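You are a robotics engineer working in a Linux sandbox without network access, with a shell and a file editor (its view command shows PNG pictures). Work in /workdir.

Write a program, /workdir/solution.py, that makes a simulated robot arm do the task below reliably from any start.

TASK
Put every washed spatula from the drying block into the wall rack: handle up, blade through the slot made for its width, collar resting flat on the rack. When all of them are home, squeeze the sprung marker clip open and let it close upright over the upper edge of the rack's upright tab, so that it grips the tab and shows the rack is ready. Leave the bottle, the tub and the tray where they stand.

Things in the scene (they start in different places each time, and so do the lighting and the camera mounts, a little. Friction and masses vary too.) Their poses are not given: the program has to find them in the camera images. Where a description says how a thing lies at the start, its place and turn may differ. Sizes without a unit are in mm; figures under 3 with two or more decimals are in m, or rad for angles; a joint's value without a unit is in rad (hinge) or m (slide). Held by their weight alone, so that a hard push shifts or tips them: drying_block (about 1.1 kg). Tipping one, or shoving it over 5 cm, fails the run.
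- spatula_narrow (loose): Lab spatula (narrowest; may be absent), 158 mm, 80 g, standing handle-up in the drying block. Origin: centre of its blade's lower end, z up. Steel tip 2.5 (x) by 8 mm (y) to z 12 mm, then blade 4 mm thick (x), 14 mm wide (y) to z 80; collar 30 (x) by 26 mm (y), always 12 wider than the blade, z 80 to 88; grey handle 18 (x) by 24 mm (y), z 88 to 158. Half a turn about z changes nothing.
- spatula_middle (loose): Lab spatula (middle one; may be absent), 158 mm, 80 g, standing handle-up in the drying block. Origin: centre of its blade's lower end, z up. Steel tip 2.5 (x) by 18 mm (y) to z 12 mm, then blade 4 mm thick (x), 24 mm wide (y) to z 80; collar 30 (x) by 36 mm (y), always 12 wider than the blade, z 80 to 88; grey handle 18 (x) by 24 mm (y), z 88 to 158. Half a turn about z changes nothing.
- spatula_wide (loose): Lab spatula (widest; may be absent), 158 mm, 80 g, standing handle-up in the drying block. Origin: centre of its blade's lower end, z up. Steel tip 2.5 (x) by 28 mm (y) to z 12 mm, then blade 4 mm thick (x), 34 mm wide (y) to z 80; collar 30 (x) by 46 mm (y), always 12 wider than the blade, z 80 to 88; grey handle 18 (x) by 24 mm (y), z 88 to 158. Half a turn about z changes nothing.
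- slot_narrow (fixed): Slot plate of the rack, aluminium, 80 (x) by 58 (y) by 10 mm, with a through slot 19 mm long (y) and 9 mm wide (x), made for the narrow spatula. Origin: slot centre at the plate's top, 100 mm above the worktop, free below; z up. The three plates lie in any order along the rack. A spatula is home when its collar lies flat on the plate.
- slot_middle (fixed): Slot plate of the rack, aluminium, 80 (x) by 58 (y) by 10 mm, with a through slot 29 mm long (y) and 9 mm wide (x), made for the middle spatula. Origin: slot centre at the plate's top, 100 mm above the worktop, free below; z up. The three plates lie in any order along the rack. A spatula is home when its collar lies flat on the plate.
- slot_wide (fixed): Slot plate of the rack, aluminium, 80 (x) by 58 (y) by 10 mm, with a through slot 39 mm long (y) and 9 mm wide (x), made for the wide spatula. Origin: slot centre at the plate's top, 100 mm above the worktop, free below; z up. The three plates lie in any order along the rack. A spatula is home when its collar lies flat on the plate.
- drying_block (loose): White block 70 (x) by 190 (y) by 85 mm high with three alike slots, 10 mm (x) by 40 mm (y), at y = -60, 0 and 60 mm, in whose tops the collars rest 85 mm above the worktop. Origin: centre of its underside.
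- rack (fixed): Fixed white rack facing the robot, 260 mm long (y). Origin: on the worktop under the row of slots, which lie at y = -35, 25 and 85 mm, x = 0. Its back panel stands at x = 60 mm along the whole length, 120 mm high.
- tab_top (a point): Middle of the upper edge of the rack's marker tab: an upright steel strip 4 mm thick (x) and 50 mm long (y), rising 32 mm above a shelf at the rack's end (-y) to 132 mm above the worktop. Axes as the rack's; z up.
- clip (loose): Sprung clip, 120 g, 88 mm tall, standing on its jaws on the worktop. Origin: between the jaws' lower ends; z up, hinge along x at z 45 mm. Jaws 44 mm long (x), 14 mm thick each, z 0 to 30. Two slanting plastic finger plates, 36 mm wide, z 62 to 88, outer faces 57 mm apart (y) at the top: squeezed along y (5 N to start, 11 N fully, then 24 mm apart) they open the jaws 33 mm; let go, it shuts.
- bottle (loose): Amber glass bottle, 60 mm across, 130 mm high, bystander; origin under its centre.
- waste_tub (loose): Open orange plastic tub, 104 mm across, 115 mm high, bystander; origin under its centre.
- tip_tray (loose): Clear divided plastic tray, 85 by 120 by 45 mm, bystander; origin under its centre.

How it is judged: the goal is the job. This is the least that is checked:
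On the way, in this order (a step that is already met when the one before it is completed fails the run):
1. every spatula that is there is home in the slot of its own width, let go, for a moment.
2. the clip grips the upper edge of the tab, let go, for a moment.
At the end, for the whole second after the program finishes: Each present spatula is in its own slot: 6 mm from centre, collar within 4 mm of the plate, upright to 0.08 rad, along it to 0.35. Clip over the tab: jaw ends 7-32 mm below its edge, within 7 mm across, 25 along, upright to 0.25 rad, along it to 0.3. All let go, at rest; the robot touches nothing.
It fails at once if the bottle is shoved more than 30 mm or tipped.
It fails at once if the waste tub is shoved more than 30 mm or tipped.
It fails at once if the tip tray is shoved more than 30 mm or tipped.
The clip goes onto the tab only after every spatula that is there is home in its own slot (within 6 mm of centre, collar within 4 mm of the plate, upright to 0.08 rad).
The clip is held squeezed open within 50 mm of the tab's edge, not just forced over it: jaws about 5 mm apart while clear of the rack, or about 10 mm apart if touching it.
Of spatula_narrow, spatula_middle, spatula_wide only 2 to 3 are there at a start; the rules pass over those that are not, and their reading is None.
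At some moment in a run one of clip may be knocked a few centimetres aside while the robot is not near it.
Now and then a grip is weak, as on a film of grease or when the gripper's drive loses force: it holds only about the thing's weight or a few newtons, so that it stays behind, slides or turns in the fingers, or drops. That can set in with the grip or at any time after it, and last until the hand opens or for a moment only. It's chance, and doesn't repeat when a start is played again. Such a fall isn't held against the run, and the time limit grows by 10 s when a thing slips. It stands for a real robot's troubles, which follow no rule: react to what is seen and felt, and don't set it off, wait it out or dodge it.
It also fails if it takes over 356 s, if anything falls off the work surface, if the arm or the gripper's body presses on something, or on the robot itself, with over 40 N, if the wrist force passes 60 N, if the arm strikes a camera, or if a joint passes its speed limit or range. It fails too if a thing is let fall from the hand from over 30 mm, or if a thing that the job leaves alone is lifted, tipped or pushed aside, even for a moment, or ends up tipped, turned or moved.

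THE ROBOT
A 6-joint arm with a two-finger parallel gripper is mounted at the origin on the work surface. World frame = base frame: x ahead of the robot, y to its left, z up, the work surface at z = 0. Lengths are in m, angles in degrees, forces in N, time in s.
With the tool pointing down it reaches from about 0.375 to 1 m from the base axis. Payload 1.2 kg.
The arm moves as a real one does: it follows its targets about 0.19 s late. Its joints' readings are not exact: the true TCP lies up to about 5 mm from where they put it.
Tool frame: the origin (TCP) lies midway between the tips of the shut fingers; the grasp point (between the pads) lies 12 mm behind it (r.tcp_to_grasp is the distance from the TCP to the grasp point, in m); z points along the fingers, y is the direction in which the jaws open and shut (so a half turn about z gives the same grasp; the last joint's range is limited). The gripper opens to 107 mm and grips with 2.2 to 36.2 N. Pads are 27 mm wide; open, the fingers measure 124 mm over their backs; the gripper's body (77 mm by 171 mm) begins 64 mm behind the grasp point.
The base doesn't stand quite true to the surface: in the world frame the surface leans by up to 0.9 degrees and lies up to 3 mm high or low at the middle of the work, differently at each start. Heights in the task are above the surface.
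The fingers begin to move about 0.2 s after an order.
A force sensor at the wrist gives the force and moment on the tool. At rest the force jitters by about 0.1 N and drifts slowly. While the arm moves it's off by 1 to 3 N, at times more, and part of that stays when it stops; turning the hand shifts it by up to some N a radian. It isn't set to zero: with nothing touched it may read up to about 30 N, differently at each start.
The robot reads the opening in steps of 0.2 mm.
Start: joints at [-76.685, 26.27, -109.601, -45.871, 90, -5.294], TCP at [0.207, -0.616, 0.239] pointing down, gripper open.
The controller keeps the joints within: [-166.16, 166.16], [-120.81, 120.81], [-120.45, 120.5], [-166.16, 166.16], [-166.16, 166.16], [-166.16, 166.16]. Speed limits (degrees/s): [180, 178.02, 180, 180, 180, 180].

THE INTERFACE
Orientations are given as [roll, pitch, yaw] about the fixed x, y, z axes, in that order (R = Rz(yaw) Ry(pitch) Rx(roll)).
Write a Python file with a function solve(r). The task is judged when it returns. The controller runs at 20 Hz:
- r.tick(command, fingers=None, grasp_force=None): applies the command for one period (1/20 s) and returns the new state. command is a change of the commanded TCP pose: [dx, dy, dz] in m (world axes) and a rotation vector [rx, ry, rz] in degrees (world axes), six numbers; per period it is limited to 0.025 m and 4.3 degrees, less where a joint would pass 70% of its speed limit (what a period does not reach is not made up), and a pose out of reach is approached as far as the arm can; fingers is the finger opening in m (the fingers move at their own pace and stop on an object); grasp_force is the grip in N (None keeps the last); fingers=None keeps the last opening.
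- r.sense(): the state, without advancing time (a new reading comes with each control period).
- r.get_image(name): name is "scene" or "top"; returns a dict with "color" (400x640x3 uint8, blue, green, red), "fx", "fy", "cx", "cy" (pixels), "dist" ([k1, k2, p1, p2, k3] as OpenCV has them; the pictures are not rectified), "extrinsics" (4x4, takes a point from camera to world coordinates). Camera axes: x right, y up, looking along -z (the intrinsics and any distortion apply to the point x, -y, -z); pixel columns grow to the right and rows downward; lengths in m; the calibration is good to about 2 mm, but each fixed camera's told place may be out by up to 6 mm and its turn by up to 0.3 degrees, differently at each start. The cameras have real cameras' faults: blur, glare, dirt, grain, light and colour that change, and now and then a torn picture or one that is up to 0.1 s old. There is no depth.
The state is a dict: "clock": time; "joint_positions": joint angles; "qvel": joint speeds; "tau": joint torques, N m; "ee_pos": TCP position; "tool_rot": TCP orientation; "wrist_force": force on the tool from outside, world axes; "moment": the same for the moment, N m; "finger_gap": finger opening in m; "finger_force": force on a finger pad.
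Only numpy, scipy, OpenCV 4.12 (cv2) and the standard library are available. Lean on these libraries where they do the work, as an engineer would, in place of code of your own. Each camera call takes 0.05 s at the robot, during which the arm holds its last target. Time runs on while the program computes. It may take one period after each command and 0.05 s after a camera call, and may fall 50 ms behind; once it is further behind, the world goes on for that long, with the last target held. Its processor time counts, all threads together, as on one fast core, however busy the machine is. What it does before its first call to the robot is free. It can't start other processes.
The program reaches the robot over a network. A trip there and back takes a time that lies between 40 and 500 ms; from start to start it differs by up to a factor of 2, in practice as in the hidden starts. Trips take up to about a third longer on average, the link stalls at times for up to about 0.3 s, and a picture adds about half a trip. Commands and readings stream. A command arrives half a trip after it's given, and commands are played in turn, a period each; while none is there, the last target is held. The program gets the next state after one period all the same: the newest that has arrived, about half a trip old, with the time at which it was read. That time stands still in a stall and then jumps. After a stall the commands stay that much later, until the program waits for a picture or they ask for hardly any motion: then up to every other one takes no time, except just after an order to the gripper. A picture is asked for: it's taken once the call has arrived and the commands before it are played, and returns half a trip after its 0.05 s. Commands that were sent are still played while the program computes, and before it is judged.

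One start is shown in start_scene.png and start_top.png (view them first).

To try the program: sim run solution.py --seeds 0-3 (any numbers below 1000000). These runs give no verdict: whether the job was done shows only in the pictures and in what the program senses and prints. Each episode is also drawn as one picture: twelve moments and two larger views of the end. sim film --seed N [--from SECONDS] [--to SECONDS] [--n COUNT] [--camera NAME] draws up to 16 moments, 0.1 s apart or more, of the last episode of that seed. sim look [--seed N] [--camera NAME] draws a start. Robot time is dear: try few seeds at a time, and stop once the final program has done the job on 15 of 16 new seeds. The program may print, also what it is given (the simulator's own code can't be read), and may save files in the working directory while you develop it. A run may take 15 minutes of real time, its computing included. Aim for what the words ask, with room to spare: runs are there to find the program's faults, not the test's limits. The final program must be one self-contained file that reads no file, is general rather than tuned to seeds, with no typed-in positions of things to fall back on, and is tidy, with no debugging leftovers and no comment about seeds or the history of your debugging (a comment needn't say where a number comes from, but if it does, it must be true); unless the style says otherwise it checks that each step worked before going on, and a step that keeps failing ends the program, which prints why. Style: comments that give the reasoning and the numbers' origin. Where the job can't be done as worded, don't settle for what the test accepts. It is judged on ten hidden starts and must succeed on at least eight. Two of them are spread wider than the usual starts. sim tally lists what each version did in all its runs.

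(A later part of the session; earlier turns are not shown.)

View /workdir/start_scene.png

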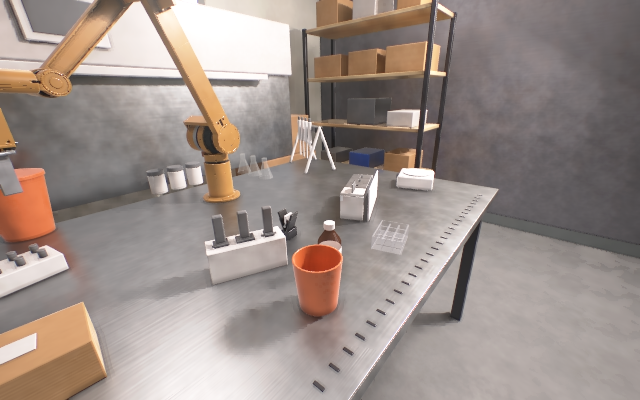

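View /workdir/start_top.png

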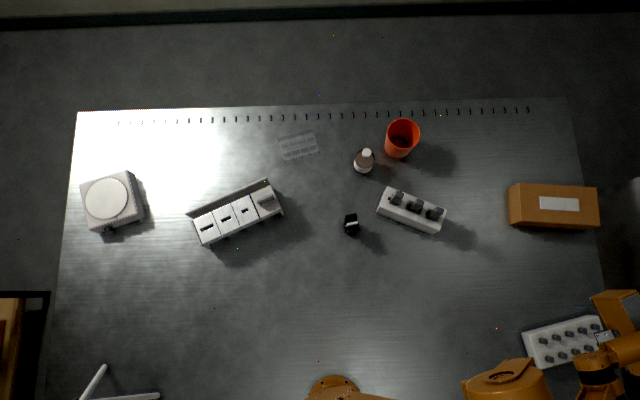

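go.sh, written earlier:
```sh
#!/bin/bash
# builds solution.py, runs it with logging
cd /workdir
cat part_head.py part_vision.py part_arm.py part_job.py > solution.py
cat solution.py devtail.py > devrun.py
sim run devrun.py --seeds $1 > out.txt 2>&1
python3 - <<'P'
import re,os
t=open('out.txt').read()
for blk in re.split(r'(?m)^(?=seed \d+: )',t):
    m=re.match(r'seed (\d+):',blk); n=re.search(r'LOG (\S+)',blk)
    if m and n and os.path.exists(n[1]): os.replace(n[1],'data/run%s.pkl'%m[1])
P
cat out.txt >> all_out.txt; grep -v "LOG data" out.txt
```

```bash
cd /workdir; python3 - <<'E'
s=open('part_arm.py').read()
s=s.replace('''class Slipped(Trouble):
    """The thing in the hand has gone."""


''','')
s=s.replace('''        self.held = None            # the finger gap on the thing that is being carried
''','''        self.held = None            # (finger gap, force) on the thing that is being carried
        self.weakened = False       # whether the pads have lost their force since it was taken
''')
s=s.replace('''        if self.held is not None and abs(state["finger_gap"] - self.held) > 6 * MM:
            self.held = None
            raise Slipped("it has slipped out of the fingers")
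''','''        if self.held is not None:
            gap, force = self.held
            if state["finger_gap"] < gap - 6 * MM:
                self.held = None
                raise Trouble("it has slipped out of the fingers")
            self.weakened |= state["finger_force"] < 0.6 * force
''')
s=s.replace('''    def move(self, pos, rot=None, speed=0.15):
        """A straight move in free space."""''','''    def move(self, pos, rot=None, speed=0.15, until=lambda: False):
        """A straight move in free space."""''')
s=s.replace('''            self.step(start_pos + u * (pos - start_pos), Rotation.from_rotvec(u * twist) * start_rot)
''','''            if until():
                break
            self.step(start_pos + u * (pos - start_pos), Rotation.from_rotvec(u * twist) * start_rot)
''')
s=s.replace('''    def pinch(self''','''    def grip(self, force):
        """Closes on a thing, and from then on watches whether it stays in the fingers."""
        gap = self.fingers(0.0, force)
        self.held, self.weakened = (gap, force), self.reading("finger_force") < 0.6 * force
        return gap

    def pinch(self''')
s=s.replace('''        self.settle()
        self.wait(0.15)
        return self.reading("wrist_force", 4)''','''        self.settle()
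        self.wait(0.1)
        return self.reading("wrist_force", 3)''')
s=s.replace('''def ease(''','''def corridor(pos, rot, height, outward):
    """The way from pos up to a height, as two waypoints: straight up as far as the arm
    reaches, then on a slant towards the robot (against outward)."""
    step = 0.005

    def reaches(point):
        return inverse(point + step * outward, rot) is not None

    knee = np.array(pos, float)
    while knee[2] < height and reaches(knee + step * UP):
        knee = knee + step * UP
    summit = np.append(knee[:2], max(height, knee[2]))
    for back in np.arange(0, 0.3, step):
        if reaches(summit - back * outward):
            return knee, summit - back * outward
    return knee, knee


def ease(''')
open('part_arm.py','w').write(s)

s=open('part_vision.py').read()
a=s.index("def rack_model"); b=s.index("def clip_model")
s=s[:a]+'''def standing_spatulas(spatulas, seat, eye_y):
    """Collars and handles of spatulas given as (y, kind), resting at height seat (mm)."""
    there = sorted(((y, kind) for y, kind in spatulas if kind), key=lambda s: -abs(s[0] - eye_y / MM))
    return ([box("collar", 0, y, seat + 4, 30, BLADES[kind] + 12, 8) for y, kind in there]
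            + [box("handle", 0, y, seat + 43, 18, 24, 70) for y, _ in there])


def rack_model(pose, order, eye, filling=()):
    """The rack with its plates in this order. The shelf, the end wall and the panel's
    thickness, which the task does not give, were read off the pictures."""
    parts = [box("panel", 60, 0, 60, 8, 260, 120), box("wall", 0, 119, 50, 80, 6, 100),
             box("gap", 0, -10, 99, 80, 250, 0), box("shelf", 0, -100, 95, 80, 64, 10)]
    for y, kind in zip(RACK_SLOTS, order):
        parts += [box(f"plate {y}", 0, y, 100, 80, 58, 0), box(f"slot {y}", 0, y, 100, 9, BLADES[kind] + 5, 0)]
    parts += standing_spatulas(zip(RACK_SLOTS, filling), 100, local(pose, eye)[1])
    return placed(pose, parts + [box("tab", 0, TAB_Y, 116, 4, 50, 32)])


def block_model(pose, shifts, filling, eye):
    """The block; filling names the spatula in each slot, shifts say how far off centre."""
    parts = [box("block", 0, 0, 42.5, 70, 190, 85)] + [box("slot", 0, y, 85, 10, 40, 0) for y in BLOCK_SLOTS]
    return placed(pose, parts + standing_spatulas(zip(BLOCK_SLOTS + shifts, filling), 85, local(pose, eye)[1]))


'''+s[b:]
s=s.replace('''    matcher = Matcher(top, rack_model(pose, [29] * 3))
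    pose, _ = matcher.fit(lambda p: rack_model(p, [29] * 3), pose, pose_steps(260))
    costs = {order: matcher.cost(rack_model(pose, [BLADES[k] + 5 for k in order]))
             for order in itertools.permutations(BLADES)}
    lengths = [BLADES[k] + 5 for k in min(costs, key=costs.get)]
    pose, _ = matcher.fit(lambda p: rack_model(p, lengths), pose, pose_steps(260))
''','''    order = ("middle",) * 3
    matcher = Matcher(top, rack_model(pose, order, top.eye))
    for _ in range(2):
        pose, _ = matcher.fit(lambda p: rack_model(p, order, top.eye), pose, pose_steps(260))
        costs = {o: matcher.cost(rack_model(pose, o, top.eye)) for o in itertools.permutations(BLADES)}
        order = min(costs, key=costs.get)
''')
s=s.replace('''        parts = block_model(pose, shifts, [BLADES[k] + 12 if k else 0 for k in filling], view.eye)
        return [(material, corners + offset) for material, corners in parts]''','''        return moved(block_model(pose, shifts, filling, view.eye), offset)''')
s=s.replace('''class Matcher:''','''def moved(parts, offset):
    return [(material, corners + offset) for material, corners in parts]


class Matcher:''')
s=s.replace('''def find_clip(''','''def occupied(top, model, kinds):
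    """Which of the spatulas named by kinds do stand in the slots of model(filling)."""
    matcher = Matcher(top, model(kinds))
    fillings = itertools.product(*[(kind, None) if kind else (None,) for kind in kinds])
    return [kind is not None for kind in min(fillings, key=lambda filling: matcher.cost(model(filling)))]


def find_clip(''')
open('part_vision.py','w').write(s)
E
cat > part_job.py <<'E'
# --------------------------------------------------------------------------------------
# The job
# --------------------------------------------------------------------------------------

class Station:
    """Where a thing stands, in the coordinates of the arm's own readings."""

    def __init__(self, pose, rise=0.0):
        self.pose = np.array(pose, float)
        self.rise = rise            # how much higher than z = 0 the worktop is here

    @property
    def yaw(self):
        return self.pose[2]

    def at(self, x, y, z):
        return place(self.pose, [x, y, z], self.rise)

    def axis(self, index):
        return turn("z", self.yaw).as_matrix()[:, index]

    def shift(self, error):
        self.pose[:2] += error[:2]


class Hold:
    """How a spatula hangs in the leaning hand."""

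    def __init__(self, drop=GRIP_HEIGHT, sideways=False):
        self.drop = drop            # from the TCP down to the blade's end
        self.sideways = sideways    # held by the handle's broad faces instead of its narrow ones

    def tcp(self, tip, yaw):
        """The TCP that puts the blade's end at tip, with the hand leaning towards yaw."""
        return tip + place([0, 0, yaw], [GRIP_AHEAD, 0, self.drop])


class Job:
    def __init__(self, robot):
        self.arm = Arm(robot)
        self.outward = None         # the direction away from the robot at the present station
        self.camera_error = np.zeros(2)
        self.block_felt = False
        self.homes = {}             # block slot a spatula came from -> rack slot it stands in
        self.aims = {}              # the same, for where it was last being put

    def say(self, text):
        print(f"{self.arm.clock:5.1f} s  {text}")

    # ---- getting about

    def arrive(self, pos, rot, outward, hanging=0.0):
        """Travels to pos above everything, with room for what hangs below the TCP."""
        arm, height = self.arm, CLEAR_Z + hanging
        if self.outward is not None:
            for point in corridor(arm.pos, arm.rot, height, self.outward):
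                arm.move(point, speed=0.2)
        knee, summit = corridor(pos, rot, height, outward)
        arm.travel(summit, rot)
        self.outward = outward
        for point in (knee, pos):
            arm.move(point, speed=0.2)
        arm.resync()

    def park(self):
        pos, rot = forward(np.radians(PARK))
        self.arrive(pos, rot, pos * [1, 1, 0])

    def straddle(self, goal, edge, what):
        """Lowers the open fingers to goal round a thing whose top the TCP passes at height edge."""
        arm = self.arm
        if arm.feel(np.append(goal[:2], edge - 0.005), 0.012, 2.0, arm.tare()) is not None:
            raise Trouble(f"the fingers came down on {what}")
        arm.move(goal, speed=0.1)

    def touch_down(self, expected, spread, what):
        """Feels for a top face that the TCP should meet at expected; returns how much higher it is."""
        met = self.arm.feel(expected - UP * spread, 0.008, 1.5, self.arm.tare())
        if met is None:
            raise Trouble(f"could not feel {what}")
        return met[2] - expected[2]

    def centre_on(self, station, thickness, lean=0.0, depth=0.0):
        """Pinches a thing, and moves the hand and the station to where it really is."""
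        arm = self.arm
        error = arm.pinch(thickness) * [1, 1, 0]
        # Where the hand leans along its jaws, the outer finger meets the thing's upper
        # edge (depth above the TCP) before its tip does.
        lead = depth * np.tan(lean)
        if error @ station.axis(0) > 0:
            error -= station.axis(0) * lead
        station.shift(error)
        arm.move(arm.pos + error, speed=0.03)
        return error

    def walls(self, direction, reach):
        """Feels both ways along direction; returns the play and its middle, or None."""
        arm = self.arm
        start, zero = arm.pos, arm.tare()
        ends = []
        for side in (1, -1):
            met = arm.feel(start + side * direction * reach, 0.007, 1.2, zero)
            arm.move(start)
            if met is None:
                return None
            ends.append((met - start) @ direction)
        return ends[0] - ends[1], start + direction * np.mean(ends)

    # ---- finding things

    def survey(self):
        arm = self.arm
        start = arm.clock
        self.top, scene = arm.look("top", 10), arm.look("scene", 5)
        # A picture takes 0.05 s and one and a half trips.
        arm.trip = ((arm.clock - start) / 15 - 0.05) / 1.5
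        self.rack_seen, orders, rack_score = find_rack(self.top)
        self.block_seen, self.shifts, fillings, block_score = find_block(self.top, scene, self.rack_seen)
        # Every filling of the block with every order of the plates, by how badly it fits.
        self.guesses = {(f, o): fillings[f] + orders[o] for f in fillings for o in orders}
        arm.step()
        self.say("the block holds {}, the plates are {}".format(*self.belief()))
        print('DBG', round(arm.trip, 2), self.rack_seen.round(4), self.block_seen.round(4), self.shifts.round(1), rack_score, block_score, np.diff(sorted(self.guesses.values())[:2]))

    def belief(self):
        return min(self.guesses, key=self.guesses.get)

    def doubt(self, source, slot, wrong):
        """Marks down the guesses for which wrong(slot's size - spatula's size) holds."""
        for filling, order in self.guesses:
            if filling[source] is None or wrong(BLADES[order[slot]] - BLADES[filling[source]]):
                self.guesses[filling, order] += 1e4

    def from_camera(self, pose, height, rise):
        """The station for a pose seen by the top camera, given the worktop's true height."""
        point = self.top.at_height(np.append(pose[:2], height), height + rise)
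        return Station(np.append(point[:2] + self.camera_error, pose[2]), rise)

    def on_worktop(self, pose, height):
        """The same for a thing elsewhere: the worktop is a plane through block and rack."""
        a, b = self.block.pose[:2], self.rack.pose[:2]
        share = (pose[:2] - a) @ (b - a) / ((b - a) @ (b - a))
        return self.from_camera(pose, height, self.block.rise + share * (self.rack.rise - self.block.rise))

    def measure_rack(self):
        """Camera and arm disagree by up to some 12 mm, and a slot leaves 2.5 mm. So the
        rack is felt: its height on the plates, its place by pinching the tab both ways."""
        arm = self.arm
        rack = Station(self.rack_seen)
        spot = rack.at(0.005, np.mean(RACK_SLOTS[:2]) * MM, PLATE_Z + CORNER_DROP)
        arm.fingers(0.0, SPATULA_GRIP, wait=False)
        # The worktop's lean and height and the arm's error add up to 14 mm at the most.
        self.arrive(spot + UP * 0.016, hand(rack.yaw, LEAN), rack.axis(0))
        rise = self.touch_down(spot, 0.016, "the rack's plates")
        rack = self.from_camera(self.rack_seen, PLATE_Z, rise)
        seen = rack.pose.copy()
        depth, above = 0.012, TAB_Z + 0.01
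        arm.move(np.append(arm.pos[:2], above + rise))
        across = least_lean(rack.at(0.02, TAB_Y * MM, above), rack.yaw, ACROSS)
        for thickness, lean, spin in ((0.004, across, ACROSS), (0.050, LEAN, 0.0)):
            arm.fingers(thickness + 0.04, wait=False)
            arm.move(rack.at(0, TAB_Y * MM, above), hand(rack.yaw, lean, spin))
            self.straddle(rack.at(0, TAB_Y * MM, TAB_Z - depth), TAB_Z + rise + (0 if spin else CORNER_DROP), "the tab")
            for _ in range(3):
                self.centre_on(rack, thickness, lean if spin else 0.0, depth)
                arm.settle()
                spare = arm.reading("finger_gap") - thickness - (depth * np.tan(lean) if spin else 0.0)
                if spare < 1.5 * MM:        # both fingers lie on the tab
                    break
                arm.fingers(thickness + spare + 0.01)
            else:
                raise Trouble("the tab could not be measured")
            arm.fingers(thickness + 0.04)
            arm.move(rack.at(0, TAB_Y * MM, above))
        self.rack, self.camera_error = rack, rack.pose[:2] - seen[:2]
        self.block = self.from_camera(self.block_seen, BLOCK_Z, rise)
        self.say(f"the rack is {np.round(np.append(self.camera_error, rise) / MM, 1)} mm from where it was seen")

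    def take_stock(self):
        """Looks which spatulas are home and which are in the block; returns the picture."""
        self.park()
        top = self.arm.look("top", 5)
        filling, order = self.belief()
        expected = [kind if slot in self.aims.values() else None for slot, kind in enumerate(order)]
        in_rack = occupied(top, lambda f: rack_model(self.rack_seen, order, top.eye, f), expected)
        self.in_block = occupied(top, lambda f: block_model(self.block_seen, self.shifts, f, top.eye), filling)
        self.homes = {source: slot for source, slot in self.aims.items() if in_rack[slot] and not self.in_block[source]}
        print('DBG stock', in_rack, self.in_block)
        return top

    # ---- spatulas

    def take_from_block(self, source):
        """Takes a spatula by its handle's narrow faces, with the hand leaning outwards.

        The lean is what lets the folded arm reach far slots at carrying height. The jaws
        centre the spatula along the slot; across the slot it is found by a pinch first.
        """
        arm, block = self.arm, self.block
        y = (BLOCK_SLOTS[source] + self.shifts[source]) * MM
        foot = BLOCK_Z - BLADE_LENGTH
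        top = foot + SPATULA_LENGTH
        above = top + (0.005 if self.block_felt else 0.02)
        lean = least_lean(block.at(0.015, y, max(above, top + 0.012)), block.yaw, ACROSS)
        arm.fingers(0.044 if self.block_felt else 0.0, SPATULA_GRIP, wait=False)
        self.arrive(block.at(0, y, above), hand(block.yaw, lean, ACROSS), block.axis(0))
        if not self.block_felt:
            rise = block.rise + self.touch_down(block.at(0, y, top), 0.02, "a spatula's handle")
            self.block = block = self.from_camera(self.block_seen, BLOCK_Z, rise)
            self.block_felt = True
            arm.move(block.at(0, y, top + 0.004))
            arm.fingers(0.044)
        depth = 0.022
        self.straddle(block.at(0, y, top - depth), top + block.rise, "a handle")
        ex = self.centre_on(block, 0.018, lean, depth)
        # 50 mm leaves the fingers equal room to this handle and to its neighbours.
        arm.fingers(0.050)
        above = top + CORNER_DROP + 0.005
        arm.move(block.at(0, y, above))
        arm.move(block.at(GRIP_AHEAD, y, above), hand(block.yaw, LEAN))
        self.straddle(block.at(GRIP_AHEAD, y, foot + GRIP_HEIGHT), top + block.rise + CORNER_DROP, "a handle")
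        for _ in range(4):
            zero = arm.tare()
            ey = self.centre_on(block, 0.024)
            print('DBG pinch', round(ex @ block.axis(0) * 1e3, 1), round(ey @ block.axis(1) * 1e3, 1))
            seat = arm.pos
            gap = arm.grip(SPATULA_GRIP)
            if abs(gap - 0.024) < 2 * MM and self.bears(zero):
                arm.move(seat + UP * (BLADE_LENGTH + 0.01), speed=0.06, until=lambda: arm.weakened)
                arm.wait(arm.trip + 0.2, until=lambda: arm.weakened)
                if not arm.weakened:
                    return Hold()
                # It is still in its slot or straight above it, so it can go back.
                arm.feel(seat, 0.014, 2.0, arm.tare())
            self.say("the grip is weak; gripping anew")
            arm.fingers(0.040)
            arm.move(seat, speed=0.06)
        raise Trouble("no firm grip on the spatula")

    def bears(self, zero):
        """Whether the grip bears a push of 4 N, five times a spatula's weight, on what the
        thing stands on. A sound grip gives twice that within 1.5 mm."""
        arm = self.arm

        def firm():
            return (arm.reading("wrist_force", 2) - zero)[2] > 4.0

        arm.move(arm.pos - UP * 1.5 * MM, until=firm)
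        arm.wait(arm.trip + 0.6, until=firm)
        return firm() and not arm.weakened

    def put_in_rack(self, source, hold):
        """Puts the spatula in the hand into its slot, which is checked by its fit."""
        arm = self.arm
        for _ in range(3):
            filling, order = self.belief()
            slot = self.aims[source] = order.index(filling[source])
            if not self.insert(slot, hold):
                self.say("it does not go into this slot")
                self.doubt(source, slot, lambda spare: spare >= 0)
                continue
            # Its own slot leaves a blade 5 mm of play, the next size 15 mm.
            arm.move(arm.pos + UP * 0.003)
            found = self.walls(self.rack.axis(1), 0.008)
            print('DBG walls', found and round(found[0] * 1e3, 1), found and ((found[1] - self.rack.at(0, RACK_SLOTS[slot] * MM, 0)) @ self.rack.axis(1) * 1e3).round(1))
            if found is None or found[0] > 0.010:
                self.say("it is loose in this slot")
                self.doubt(source, slot, lambda spare: spare <= 0)
                arm.move(arm.pos + UP * (BLADE_LENGTH + 0.01), speed=0.06)
                continue
            self.doubt(source, slot, lambda spare: spare != 0)
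            arm.move(found[1] - UP * 0.003)
            arm.fingers(0.046)
            self.homes[source] = slot
            self.say(f"the {filling[source]} spatula is home")
            return
        raise Failure("the spatula in the hand fits no slot")

    def insert(self, slot, hold):
        """Lowers the blade through a slot until the collar rests; False if it will not go.

        The spatula may have slid down in the fingers unnoticed, so the whole way from
        where its end could be is felt. The jaws keep it centred one way; if the blade
        misses, it is tried further along the other way, then set straight on the tab.
        """
        arm, rack = self.arm, self.rack
        yaw = rack.yaw + (np.pi / 2 if hold.sideways else 0.0)

        def tcp(offset, z):
            tip = rack.at(0, RACK_SLOTS[slot] * MM, PLATE_Z + z) + place([0, 0, yaw], [*offset, 0]) * MM
            return hold.tcp(tip, yaw)

        # Steps of 4 mm cannot skip the 5 mm of play.
        for offsets in ([(0, 0), (-4, 0), (4, 0)], [(0, 0), (-4, 0), (4, 0), (-8, 0), (8, 0), (0, 3), (0, -3)]):
            start = SPATULA_LENGTH + 0.002 - hold.drop
            self.arrive(tcp((0, 0), start), hand(yaw, LEAN), rack.axis(0), SPATULA_LENGTH)
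            stops = []
            for offset in offsets:
                arm.move(tcp(offset, start), speed=0.05)
                zero = arm.tare()
                met = arm.feel(tcp(offset, 0.005 - BLADE_LENGTH), 0.014, 2.0, zero)
                if met is None:
                    met = arm.feel(tcp(offset, -0.03 - BLADE_LENGTH), 0.006, 2.0, zero)
                if met is None:
                    arm.move(tcp(offset, start), speed=0.05)
                    break
                stop = met[2] - tcp(offset, 0)[2]
                print('DBG stop', offset, round(stop * 1e3, 1), arm.weakened)
                # Even a spatula held by its very end is further in than this when its collar rests.
                if stop < SPATULA_LENGTH - hold.drop - BLADE_LENGTH + 0.006:
                    hold.drop += stop + BLADE_LENGTH
                    return True
                # Either the tip is on the plate, or the blade's shoulder with the tip in the slot.
                stops.append(stop)
                start = min(stops) + TIP_LENGTH + 0.003 if np.ptp(stops) < 0.006 else max(stops) + 0.003
                arm.move(tcp(offset, start), speed=0.05)
            hold.drop += max(stops, default=0.0)
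            if len(offsets) == 3:
                self.say("the blade misses the slot; setting it straight")
                self.straighten(hold)
        return False

    def straighten(self, hold, pitch=0.0):
        """Turns the spatula upright between the pads by pushing its end against the tab,
        first from one side, then from the other. pitch is how far its end is known to
        point outwards."""
        arm, rack = self.arm, self.rack
        length = hold.drop + PIVOT[2]
        clearance = 0.002 + (0.008 if hold.sideways else 0.002)
        first = -1 if pitch >= 0 else 1
        for side, angle, standoff in ((first, pitch, 0.04), (-first, 0.0, 0.04)):
            def tcp(x, z, angle):
                swing = length * np.array([-np.sin(angle), 0, np.cos(angle) - 1])
                return hold.tcp(rack.at(*([side * x, TAB_Y * MM, z] + swing)), rack.yaw)

            if side == first:
                self.arrive(tcp(standoff, TAB_Z + 0.012, angle), hand(rack.yaw, LEAN), rack.axis(0), SPATULA_LENGTH)
            else:
                arm.move(tcp(standoff, TAB_Z + 0.012, angle))
            zero = arm.tare()
            path = [tcp(standoff, 0.116, angle)]
            path += [tcp(clearance, 0.116, a) for a in np.linspace(angle, 0, int(abs(angle) / 0.35) + 2)]
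            for point in path:
                if np.linalg.norm(point - arm.pos) > 0.1 * MM and arm.feel(point, 0.025, 8.0, zero) is not None:
                    break
            arm.move(arm.pos + side * 0.004 * rack.axis(0))
            arm.move(arm.pos + UP * 0.028)

    # ---- the clip

    def take_clip(self, clip):
        """Takes the clip by its finger plates and squeezes it fully open."""
        arm = self.arm
        arm.fingers(0.08, wait=False)
        self.arrive(clip.at(0, 0, 0.105), hand(clip.yaw), clip.axis(0))
        self.straddle(clip.at(0, 0, CLIP_GRIP_HEIGHT), CLIP_HEIGHT + clip.rise - 0.003, "the clip")
        for _ in range(4):
            # A finger that comes first tips the clip, and the squeeze makes that worse.
            for _ in range(3):
                error = self.centre_on(clip, 0.056)
                print('DBG clip pinch', round(error @ clip.axis(1) * 1e3, 1))
                arm.fingers(0.066)
                if np.linalg.norm(error) < 2 * MM:
                    break
            seat, zero = arm.pos, arm.tare()
            for gap in np.arange(0.064, 0.049, -0.0015):
                arm.fingers(gap, CLIP_GRIP, wait=False)
            arm.fingers(0.049)
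            # The clip grows 4 mm taller as it opens, and its jaws must not drag.
            arm.move(seat + UP * 0.007)
            gap = arm.grip(CLIP_GRIP)
            # Its plates lie flat on the pads at 24 mm; askew by 10 degrees, at 26 mm.
            print('DBG clip gap', gap, arm.reading('finger_force'))
            if 0.022 < gap < 0.025 and not arm.weakened:
                return seat
            self.say("the clip is not held firm and square; gripping anew")
            self.set_clip_down(seat)
        raise Trouble("no good grip on the clip")

    def set_clip_down(self, seat):
        self.arm.feel(seat - UP * 0.002, 0.01, 1.5, self.arm.tare())
        self.release_clip()
        self.arm.move(seat, speed=0.05)

    def release_clip(self):
        """Opens slowly, so that the spring does not make the clip jump."""
        for gap in np.arange(self.arm.reading("finger_gap"), 0.066, 0.002):
            self.arm.fingers(gap, wait=False)
        self.arm.fingers(0.072)

    def clip_on_tab(self, clip):
        arm, rack = self.arm, self.rack
        seat = self.take_clip(clip)
        # The jaws' ends hang this far below the TCP, and may slide 35 mm before the clip drops.
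        drop, slide = CLIP_GRIP_HEIGHT + 0.004, 0.035
        lean = least_lean(rack.at(0.015, TAB_Y * MM, TAB_Z + drop + 0.02), rack.yaw, ACROSS)
        rot = hand(rack.yaw, lean, ACROSS)

        def tcp(x, z):
            return rack.at(x, TAB_Y * MM, z) - rot.apply(UP) * drop

        arm.move(seat + UP * 0.06, speed=0.06, until=lambda: arm.weakened)
        if not arm.weakened:
            _, above = corridor(tcp(0, TAB_Z + 0.005), rot, tcp(0, TAB_Z + 0.005 + slide)[2], rack.axis(0))
            self.arrive(above, rot, rack.axis(0), 0.04)
        if not arm.weakened:
            zero = arm.tare()
            met = arm.feel(tcp(0, TAB_Z + 0.005), 0.02, 2.0, zero)
            if met is None:
                met = arm.feel(tcp(0, PLATE_Z + 0.005), 0.014, 2.0, zero)
            if met is None:
                met = arm.feel(tcp(0, PLATE_Z - 0.012), 0.006, 2.0, zero)
            print('DBG clip met', None if met is None else (met - tcp(0, PLATE_Z))[2] * 1e3, lean)
            if met is not None:
                # From the shelf, 8 mm up: the jaws' ends rise 4 mm more as they shut,
                # which leaves them 20 mm below the edge, in the middle of what is asked.
                arm.move(arm.pos + UP * 0.008)
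                found = self.walls(rack.axis(0), 0.013)
                print('DBG clip walls', found and round(found[0] * 1e3, 1), found and ((found[1] - arm.pos) @ rack.axis(0) * 1e3).round(1))
                if found is not None and not arm.weakened:      # the tab is between the jaws
                    arm.move(found[1])
                    self.release_clip()
                    arm.move(arm.pos - rot.apply(UP) * 0.045, speed=0.08)
                    return
        # It may have slid or turned; standing on the worktop sets it right again.
        if np.linalg.norm((arm.pos - seat)[:2]) > 0.005:
            self.arrive(seat + UP * (slide + 0.01), hand(clip.yaw), clip.axis(0), 0.04)
        self.set_clip_down(seat)
        raise Trouble("the clip did not stay true in the fingers")

    def clip_is_on(self, top):
        seen = np.append(place(self.rack_seen, [0, TAB_Y * MM, 0])[:2], self.rack_seen[2] + np.pi / 2)
        filling = [kind if slot in self.homes.values() else None for slot, kind in enumerate(self.belief()[1])]
        rack = rack_model(self.rack_seen, self.belief()[1], top.eye, filling)

        def model(pose):
            return rack + moved(clip_model(pose, top.eye), UP * (TAB_Z - 0.02))

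        matcher = Matcher(top, model(seen)[len(rack):])
        pose, _ = matcher.fit(model, seen, pose_steps(60))
        off = local(self.rack_seen, pose) - [0, TAB_Y * MM]
        print('DBG clip on', off * 1e3, pose[2] - seen[2], matcher.cost(model(pose)), matcher.cost(rack))
        return (matcher.cost(model(pose)) < 0.7 * matcher.cost(rack)
                and abs(off[0]) < 0.007 and abs(off[1]) < 0.02 and abs(pose[2] - seen[2]) < 0.25)

    # ---- all together

    def missing(self):
        """The block slots of the spatulas that are not home yet, the farthest rack slot first."""
        filling, order = self.belief()
        return [filling.index(kind) for kind in order[::-1] if kind in filling and filling.index(kind) not in self.homes]

    def work(self, top):
        """Does what is left to do; top is the last picture, if things have been looked at."""
        while self.missing():
            source = self.missing()[0]
            if not self.in_block[source]:
                raise Failure("a spatula is lost")
            self.put_in_rack(source, self.take_from_block(source))
            top = None
        top = top or self.take_stock()
        if self.missing():
            raise Trouble("a spatula is not home after all")
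        if self.clip_tried and self.clip_is_on(top):
            return
        pose, quality, score = find_clip(top, outside(self.rack_seen, 60, 140) & outside(self.block_seen, 45, 105))
        print('DBG clip', pose.round(4), quality, score)
        pose[2] = nearest_half_turn(pose[2], np.arctan2(pose[1], pose[0]))
        self.clip_tried = True
        self.clip_on_tab(self.on_worktop(pose, 0.07))
        top = self.take_stock()
        self.arm.look("scene", 3)
        if self.missing() or not self.clip_is_on(top):
            raise Trouble("the last look shows the job unfinished")

    def run(self):
        arm = self.arm
        arm.fold_wrist()
        self.survey()
        self.measure_rack()
        self.in_block = [kind is not None for kind in self.belief()[0]]
        self.clip_tried = False
        top = None
        for _ in range(6):
            try:
                self.work(top)
                self.say("done")
                return
            except Trouble as trouble:
                self.say(str(trouble))
                if arm.held is not None:
                    raise
                arm.fingers(max(arm.reading("finger_gap"), 0.046))
                top = self.take_stock()
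        raise Failure("too many steps have gone wrong")


def solve(r):
    try:
        Job(r).run()
    except (Trouble, Failure) as reason:
        print(f"Stopped: {reason}")
E
python3 - <<'E'
h=open('part_head.py').read()
h=h.replace('''class Trouble(Exception):
    """A step did not work."""
''','''class Trouble(Exception):
    """A step did not work; it is worth looking and trying again."""


class Failure(Exception):
    """The job cannot be finished."""
''').replace('''# The patch of worktop''','''PARK = (-70, 20, -100, 135, -90, 0)     # joints (degrees): out of both cameras' way

# How things are held.
SOFT_GRIP = 2.2                 # N, the least the gripper can do
SPATULA_GRIP = 15.0             # N; low enough that a hard stop makes the handle slide instead
CLIP_GRIP = 25.0                # N, twice what opens the clip fully
LEAN = np.radians(20)           # extends the reach at carrying height from 0.65 to 0.78 m
ACROSS = -np.pi / 2             # the spin that makes the jaws close along a thing's x
CORNER_DROP = 0.0135 * np.sin(LEAN)     # a leaning pad's lowest corner, below the TCP
GRIP_HEIGHT = 0.104             # TCP above the blade's end: pads 11 mm clear of the collar
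GRIP_AHEAD = 0.004              # TCP beyond the handle's axis, which puts the grasp point on it
PIVOT = np.array([-0.004, 0, 0.011])
CLIP_HEIGHT = 0.088
CLIP_GRIP_HEIGHT = 0.055        # TCP above the jaws' ends: the whole plates lie on the pads
CLEAR_Z = 0.195                 # above the tallest thing, a spatula in the rack (0.178)

# The patch of worktop''')
open('part_head.py','w').write(h)
s=open('part_arm.py').read()
s=s.replace('''        twist = (rot * start_rot.inv()).as_rotvec()
''','''        twist = (rot * start_rot.inv()).as_rotvec()
        if np.linalg.norm(pos - start_pos) < 0.05 * MM and np.linalg.norm(twist) < 1e-4:
            return
''')
open('part_arm.py','w').write(s)
E
time ./go.sh 5-12
```

```text
seed 5: ran (240.56 s, 1.43 s of it while the program computed)
  peaks (forces smoothed over 0.04 s; joint_speed as a share of its limit): {'wrist_N': 18.0, 'joint_speed': 0.41}
  printed:
     14.4 s  the block holds ('middle', 'narrow', 'wide'), the plates are ('wide', 'narrow', 'middle')
    DBG 0.26 [0.563  0.2614 0.5071] [ 0.5574 -0.2412 -0.7475] [-1.2 -0.   0. ] 53.791286 40.463493 [72.94526058]
     42.7 s  the rack is [-2.6  0.5  1.9] mm from where it was seen
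    DBG pinch 2.0 2.2
    DBG stop (0, 0) -77.7 False
    DBG walls 4.9 -0.9
     93.8 s  the middle spatula is home
    DBG pinch -0.8 0.4
    DBG stop (0, 0) -78.9 False
    DBG walls 4.9 -0.4
    139.9 s  the narrow spatula is home
    DBG pinch 0.9 0.1
    DBG stop (0, 0) -80.0 False
    DBG walls 4.9 0.1
    185.8 s  the wide spatula is home
    DBG stock [True, True, True] [False, False, False]
    DBG clip [ 0.5037 -0.1021 -0.9491] 0.8733283664424191 28.425861
    DBG clip pinch 0.3
    DBG clip gap 0.023711999999999997 24.99536633491516
    DBG clip met -0.528216641212581 0.0
    DBG clip walls 12.2 -0.2
    DBG stock [True, True, True] [False, False, False]
    DBG clip on [-1.28604284  0.05879363] 0.021859893837037347 168.3879612731148 278.1683741593585
    238.9 s  done
seed 6: ran (231.03 s, 1.57 s of it while the program computed)
  peaks (forces smoothed over 0.04 s; joint_speed as a share of its limit): {'wrist_N': 18.27, 'joint_speed': 0.41}
  printed:
     13.2 s  the block holds ('wide', 'narrow', 'middle'), the plates are ('wide', 'narrow', 'middle')
    DBG 0.2 [0.4977 0.4179 0.5411] [ 0.5082 -0.1801 -0.2306] [-0.6 -1.2  1.9] 50.80922 48.58138 [56.78920976]
     41.0 s  the rack is [1.6 0.8 4. ] mm from where it was seen
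    DBG pinch -3.6 1.0
    DBG stop (0, 0) -78.3 False
    DBG walls 5.1 -1.0
     89.9 s  the middle spatula is home
    DBG pinch -1.3 1.4
    DBG stop (0, 0) -78.8 False
    DBG walls 5.1 -0.6
    134.9 s  the narrow spatula is home
    DBG pinch 2.2 0.7
    DBG stop (0, 0) -79.2 False
    DBG walls 5.0 -0.2
    179.6 s  the wide spatula is home
    DBG stock [True, True, True] [False, False, False]
    DBG clip [0.5249 0.0283 0.2675] 0.8947145945262375 31.423412
    DBG clip pinch 1.2
    DBG clip gap 0.023711999999999997 24.932648241519928
    DBG clip met 0.6695771446351972 0.03490658503988659
    DBG clip walls 12.3 1.1
    DBG stock [True, True, True] [False, False, False]
    DBG clip on [-0.9667335 -4.3337244] 0.0341342705759522 148.558468144932 286.990332785895
    229.4 s  done
seed 7: ran (189.96 s, 1.4 s of it while the program computed)
  peaks (forces smoothed over 0.04 s; joint_speed as a share of its limit): {'wrist_N': 21.99, 'joint_speed': 0.42}
  printed:
     13.8 s  the block holds (None, 'middle', 'narrow'), the plates are ('wide', 'narrow', 'middle')
    DBG 0.23 [0.4722 0.2839 0.3983] [ 0.5447 -0.3123 -0.7062] [-0.  -0.6 -2. ] 55.06877 46.59483 [69.6179496]
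     41.3 s  the rack is [-1.1  0.9  3.6] mm from where it was seen
    DBG pinch -0.8 0.7
    DBG stop (0, 0) -77.9 False
    DBG walls 4.9 -1.3
     91.8 s  the middle spatula is home
    DBG pinch -1.3 0.5
    DBG stop (0, 0) -79.2 False
    DBG walls 4.9 -0.8
    137.4 s  the narrow spatula is home
    DBG stock [False, True, True] [False, False, False]
    DBG clip [ 0.5673 -0.1159 -0.1954] 0.8847004629906244 29.827976
    DBG clip pinch 0.0
    DBG clip gap 0.023958999999999998 24.854785138741136
    DBG clip met -0.014048698348728683 0.0
    DBG clip walls 12.5 0.7
    DBG stock [False, True, True] [False, False, False]
    DBG clip on [-0.97807458 -2.0825796 ] 0.03440957708910841 112.64424905309126 231.70395239024748
    188.4 s  done
seed 8: ran (178.06 s, 1.36 s of it while the program computed)
  peaks (forces smoothed over 0.04 s; joint_speed as a share of its limit): {'wrist_N': 24.27, 'joint_speed': 0.41}
  printed:
     11.9 s  the block holds ('wide', None, 'middle'), the plates are ('narrow', 'wide', 'middle')
    DBG 0.15 [0.469  0.2023 0.6227] [ 0.3787 -0.2551 -0.566 ] [-0.1  1.8 -0.8] 55.444595 44.806763 [58.37762476]
     38.2 s  the rack is [-4.5  2.6 -0. ] mm from where it was seen
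    DBG pinch -0.4 3.6
    DBG stop (0, 0) -78.8 False
    DBG walls 5.2 -1.0
     85.2 s  the middle spatula is home
    DBG pinch 1.6 0.5
    DBG stop (0, 0) -79.4 False
    DBG walls 5.2 -0.5
    128.6 s  the wide spatula is home
    DBG stock [False, True, True] [False, False, False]
    DBG clip [ 0.4744 -0.0121 -1.0292] 0.9100882586547326 34.499817
    DBG clip pinch 0.6
    DBG clip gap 0.023711999999999997 24.91926670074463
    DBG clip met 0.7232117045901654 0.0
    DBG clip walls 12.5 -1.3
    DBG stock [False, True, True] [False, False, False]
    DBG clip on [-1.13745851 -1.87257781] 0.005632205088407449 122.82769632012973 261.91068555504233
    176.5 s  done
seed 9: ran (229.52 s, 1.58 s of it while the program computed)
  peaks (forces smoothed over 0.04 s; joint_speed as a share of its limit): {'wrist_N': 15.59, 'joint_speed': 0.41}
  printed:
     12.6 s  the block holds ('narrow', 'middle', 'wide'), the plates are ('wide', 'middle', 'narrow')
    DBG 0.18 [0.573  0.3059 0.4297] [ 0.5956 -0.2582 -0.1791] [1.9 0.2 1.5] 51.13752 43.062065 [33.37926464]
     43.1 s  the rack is [-10.2  -2.   -2.6] mm from where it was seen
    DBG pinch 2.8 1.5
    DBG stop (0, 0) -79.0 False
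    DBG walls 5.2 -1.0
     90.7 s  the narrow spatula is home
    DBG pinch -2.0 0.6
    DBG stop (0, 0) -78.5 False
    DBG walls 5.2 -0.6
    135.2 s  the middle spatula is home
    DBG pinch 0.9 -0.1
    DBG stop (0, 0) -78.0 False
    DBG walls 5.2 -0.2
    179.6 s  the wide spatula is home
    DBG stock [True, True, True] [False, False, False]
    DBG clip [ 0.4889 -0.0016 -0.1773] 0.7678406532627869 27.028885
    DBG clip pinch 0.0
    DBG clip gap 0.023711999999999997 24.80368047952652
    DBG clip met 0.7104131041281714 0.017453292519943295
    DBG clip walls 12.5 -0.5
    DBG stock [True, True, True] [False, False, False]
    DBG clip on [-1.27416721  1.02531704] 0.003924146039555598 181.47587172444693 282.97117191663625
    227.9 s  done
seed 10: ran (181.78 s, 1.55 s of it while the program computed)
  peaks (forces smoothed over 0.04 s; joint_speed as a share of its limit): {'wrist_N': 19.07, 'joint_speed': 0.4}
  printed:
     13.0 s  the block holds ('wide', 'narrow', None), the plates are ('narrow', 'middle', 'wide')
    DBG 0.2 [0.5904 0.266  0.5977] [ 0.4722 -0.1885 -0.8335] [-1.9  0.9  3.6] 50.80787 48.748924 [41.66602409]
     40.3 s  the rack is [-2.5  1.1  2.5] mm from where it was seen
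    DBG pinch -1.1 1.2
    DBG stop (0, 0) -77.6 False
    DBG walls -0.8 1.4
     87.8 s  the wide spatula is home
    DBG pinch 2.2 -0.1
    DBG stop (0, 0) -78.7 False
    DBG walls 5.1 0.4
    131.7 s  the narrow spatula is home
    DBG stock [True, False, True] [False, False, False]
    DBG clip [0.5309 0.0242 1.1391] 0.9284560841333146 32.777107
    DBG clip pinch 0.0
    DBG clip gap 0.023958999999999998 24.822502618337055
    DBG clip met 0.5410247952340741 0.08726646259971647
    DBG clip walls 12.8 3.0
    DBG stock [True, False, True] [False, False, False]
    DBG clip on [-2.02749472 -1.15221045] 0.007884903579545632 161.92743106705223 258.57928449588593
    180.2 s  done
seed 11: ran (269.67 s, 2.58 s of it while the program computed)
  peaks (forces smoothed over 0.04 s; joint_speed as a share of its limit): {'wrist_N': 13.89, 'joint_speed': 0.41}
  printed:
     12.7 s  the block holds ('middle', 'wide', 'narrow'), the plates are ('narrow', 'middle', 'wide')
    DBG 0.18 [0.564  0.378  0.4173] [ 0.5447 -0.2634 -0.8834] [ 1.1 -0.2 -1.5] 35.630947 37.68537 [25.6595714]
     41.2 s  the rack is [ 3.5  0.2 -4.9] mm from where it was seen
    DBG pinch -2.1 0.8
    DBG stop (0, 0) -79.5 False
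    DBG walls 5.2 -1.3
     89.5 s  the wide spatula is home
    DBG pinch -1.3 -0.0
    DBG stop (0, 0) -79.0 False
    DBG walls 5.2 -0.9
    134.7 s  the middle spatula is home
    DBG pinch 1.5 -0.0
    DBG stop (0, 0) -78.8 False
    DBG walls 5.2 -0.5
    179.0 s  the narrow spatula is home
    DBG stock [True, True, True] [False, False, False]
    DBG clip [ 0.5041 -0.0919 -0.8344] 0.870886145453766 30.547543
    DBG clip pinch 0.1
    DBG clip gap 0.023711999999999997 24.980532824993134
    DBG clip met 2.800739845009337 0.08726646259971647
    DBG clip walls 13.2 0.9
    DBG stock [True, True, True] [False, False, False]
    DBG clip on [-2.45761326 -1.21877395] 0.02092311887139009 196.51160052508547 269.2108020030866
    228.5 s  the last look shows the job unfinished
    DBG stock [True, True, True] [False, False, False]
    DBG clip on [-2.35136966 -1.1631369 ] 0.02630585499863458 197.15597878490684 267.3325245836664
    DBG clip [ 0.7522 -0.2634 -0.1148] 0.8568582061326235 16.751564
    233.4 s  [ 0.756 -0.263  0.104] is out of reach
    DBG stock [True, True, True] [False, False, False]
    DBG clip on [-2.46893001 -1.26534372] 0.029543705382919283 206.23002502419382 279.0012548244952
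    DBG clip [ 0.7524 -0.2637 -0.142 ] 0.8597571791373648 16.965183
    240.8 s  [ 0.756 -0.264  0.104] is out of reach
    DBG stock [True, True, True] [False, False, False]
    DBG clip on [-2.46934801 -1.24152384] 0.019366335247512856 193.9894308976022 266.09922612392154
    DBG clip [ 0.752  -0.2636 -0.1755] 0.8532934916199149 17.211899
    248.1 s  [ 0.756 -0.264  0.104] is out of reach
    DBG stock [True, True, True] [False, False, False]
    DBG clip on [-2.44740094 -1.32454952] 0.0372798088103552 205.05671602081387 275.55720629777903
    DBG clip [ 0.7521 -0.2631 -0.1103] 0.8587435363914533 17.007643
    255.5 s  [ 0.756 -0.263  0.104] is out of reach
    DBG stock [True, True, True] [False, False, False]
    DBG clip on [-2.467304   -1.24189171] 0.02357771285154553 197.78105400426776 269.3980293334336
    DBG clip [ 0.7517 -0.2633 -0.152 ] 0.856310821395414 17.157104
    263.0 s  [ 0.755 -0.263  0.104] is out of reach
    DBG stock [True, True, True] [False, False, False]
    Stopped: too many steps have gone wrong
seed 12: ran (192.05 s, 1.61 s of it while the program computed)
  peaks (forces smoothed over 0.04 s; joint_speed as a share of its limit): {'wrist_N': 16.57, 'joint_speed': 0.41}
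  printed:
     13.4 s  the block holds ('narrow', None, 'middle'), the plates are ('middle', 'narrow', 'wide')
    DBG 0.22 [0.5065 0.3726 0.5523] [ 0.5727 -0.2202 -0.5557] [-1.  -1.4 -1.2] 45.693176 45.29026 [50.61775854]
     42.5 s  the rack is [-5.6 -3.6 -2.2] mm from where it was seen
    DBG pinch 1.1 3.2
    DBG stop (0, 0) -79.2 False
    DBG walls 5.1 -1.1
     91.8 s  the narrow spatula is home
    DBG pinch -0.4 -0.0
    DBG stop (0, 0) -78.4 False
    DBG walls 5.3 -0.6
    136.6 s  the middle spatula is home
    DBG stock [True, True, False] [False, False, False]
    DBG clip [ 0.497   0.0213 -1.4045] 0.8383182376506326 32.92788
    DBG clip pinch 2.1
    DBG clip pinch -0.2
    DBG clip gap 0.023711999999999997 24.991811513900757
    DBG clip met 2.0657737657100714 0.0
    DBG clip walls 12.0 -0.4
    DBG stock [True, True, False] [False, False, False]
    DBG clip on [-1.97800519  0.95072473] 0.0031480747077967663 192.31119008427532 297.0036141709762
    190.4 s  done
seed 5 drawn, picture: /workdir/pics/film_39_5.png
seed 6 drawn, picture: /workdir/pics/film_39_6.png
seed 7 drawn, picture: /workdir/pics/film_39_7.png
seed 8 drawn, picture: /workdir/pics/film_39_8.png
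seed 9 drawn, picture: /workdir/pics/film_39_9.png
seed 10 drawn, picture: /workdir/pics/film_39_10.png
seed 11 drawn, picture: /workdir/pics/film_39_11.png
seed 12 drawn, picture: /workdir/pics/film_39_12.png
8 run

real	5m46.589s
user	0m0.061s
sys	0m0.026s
```

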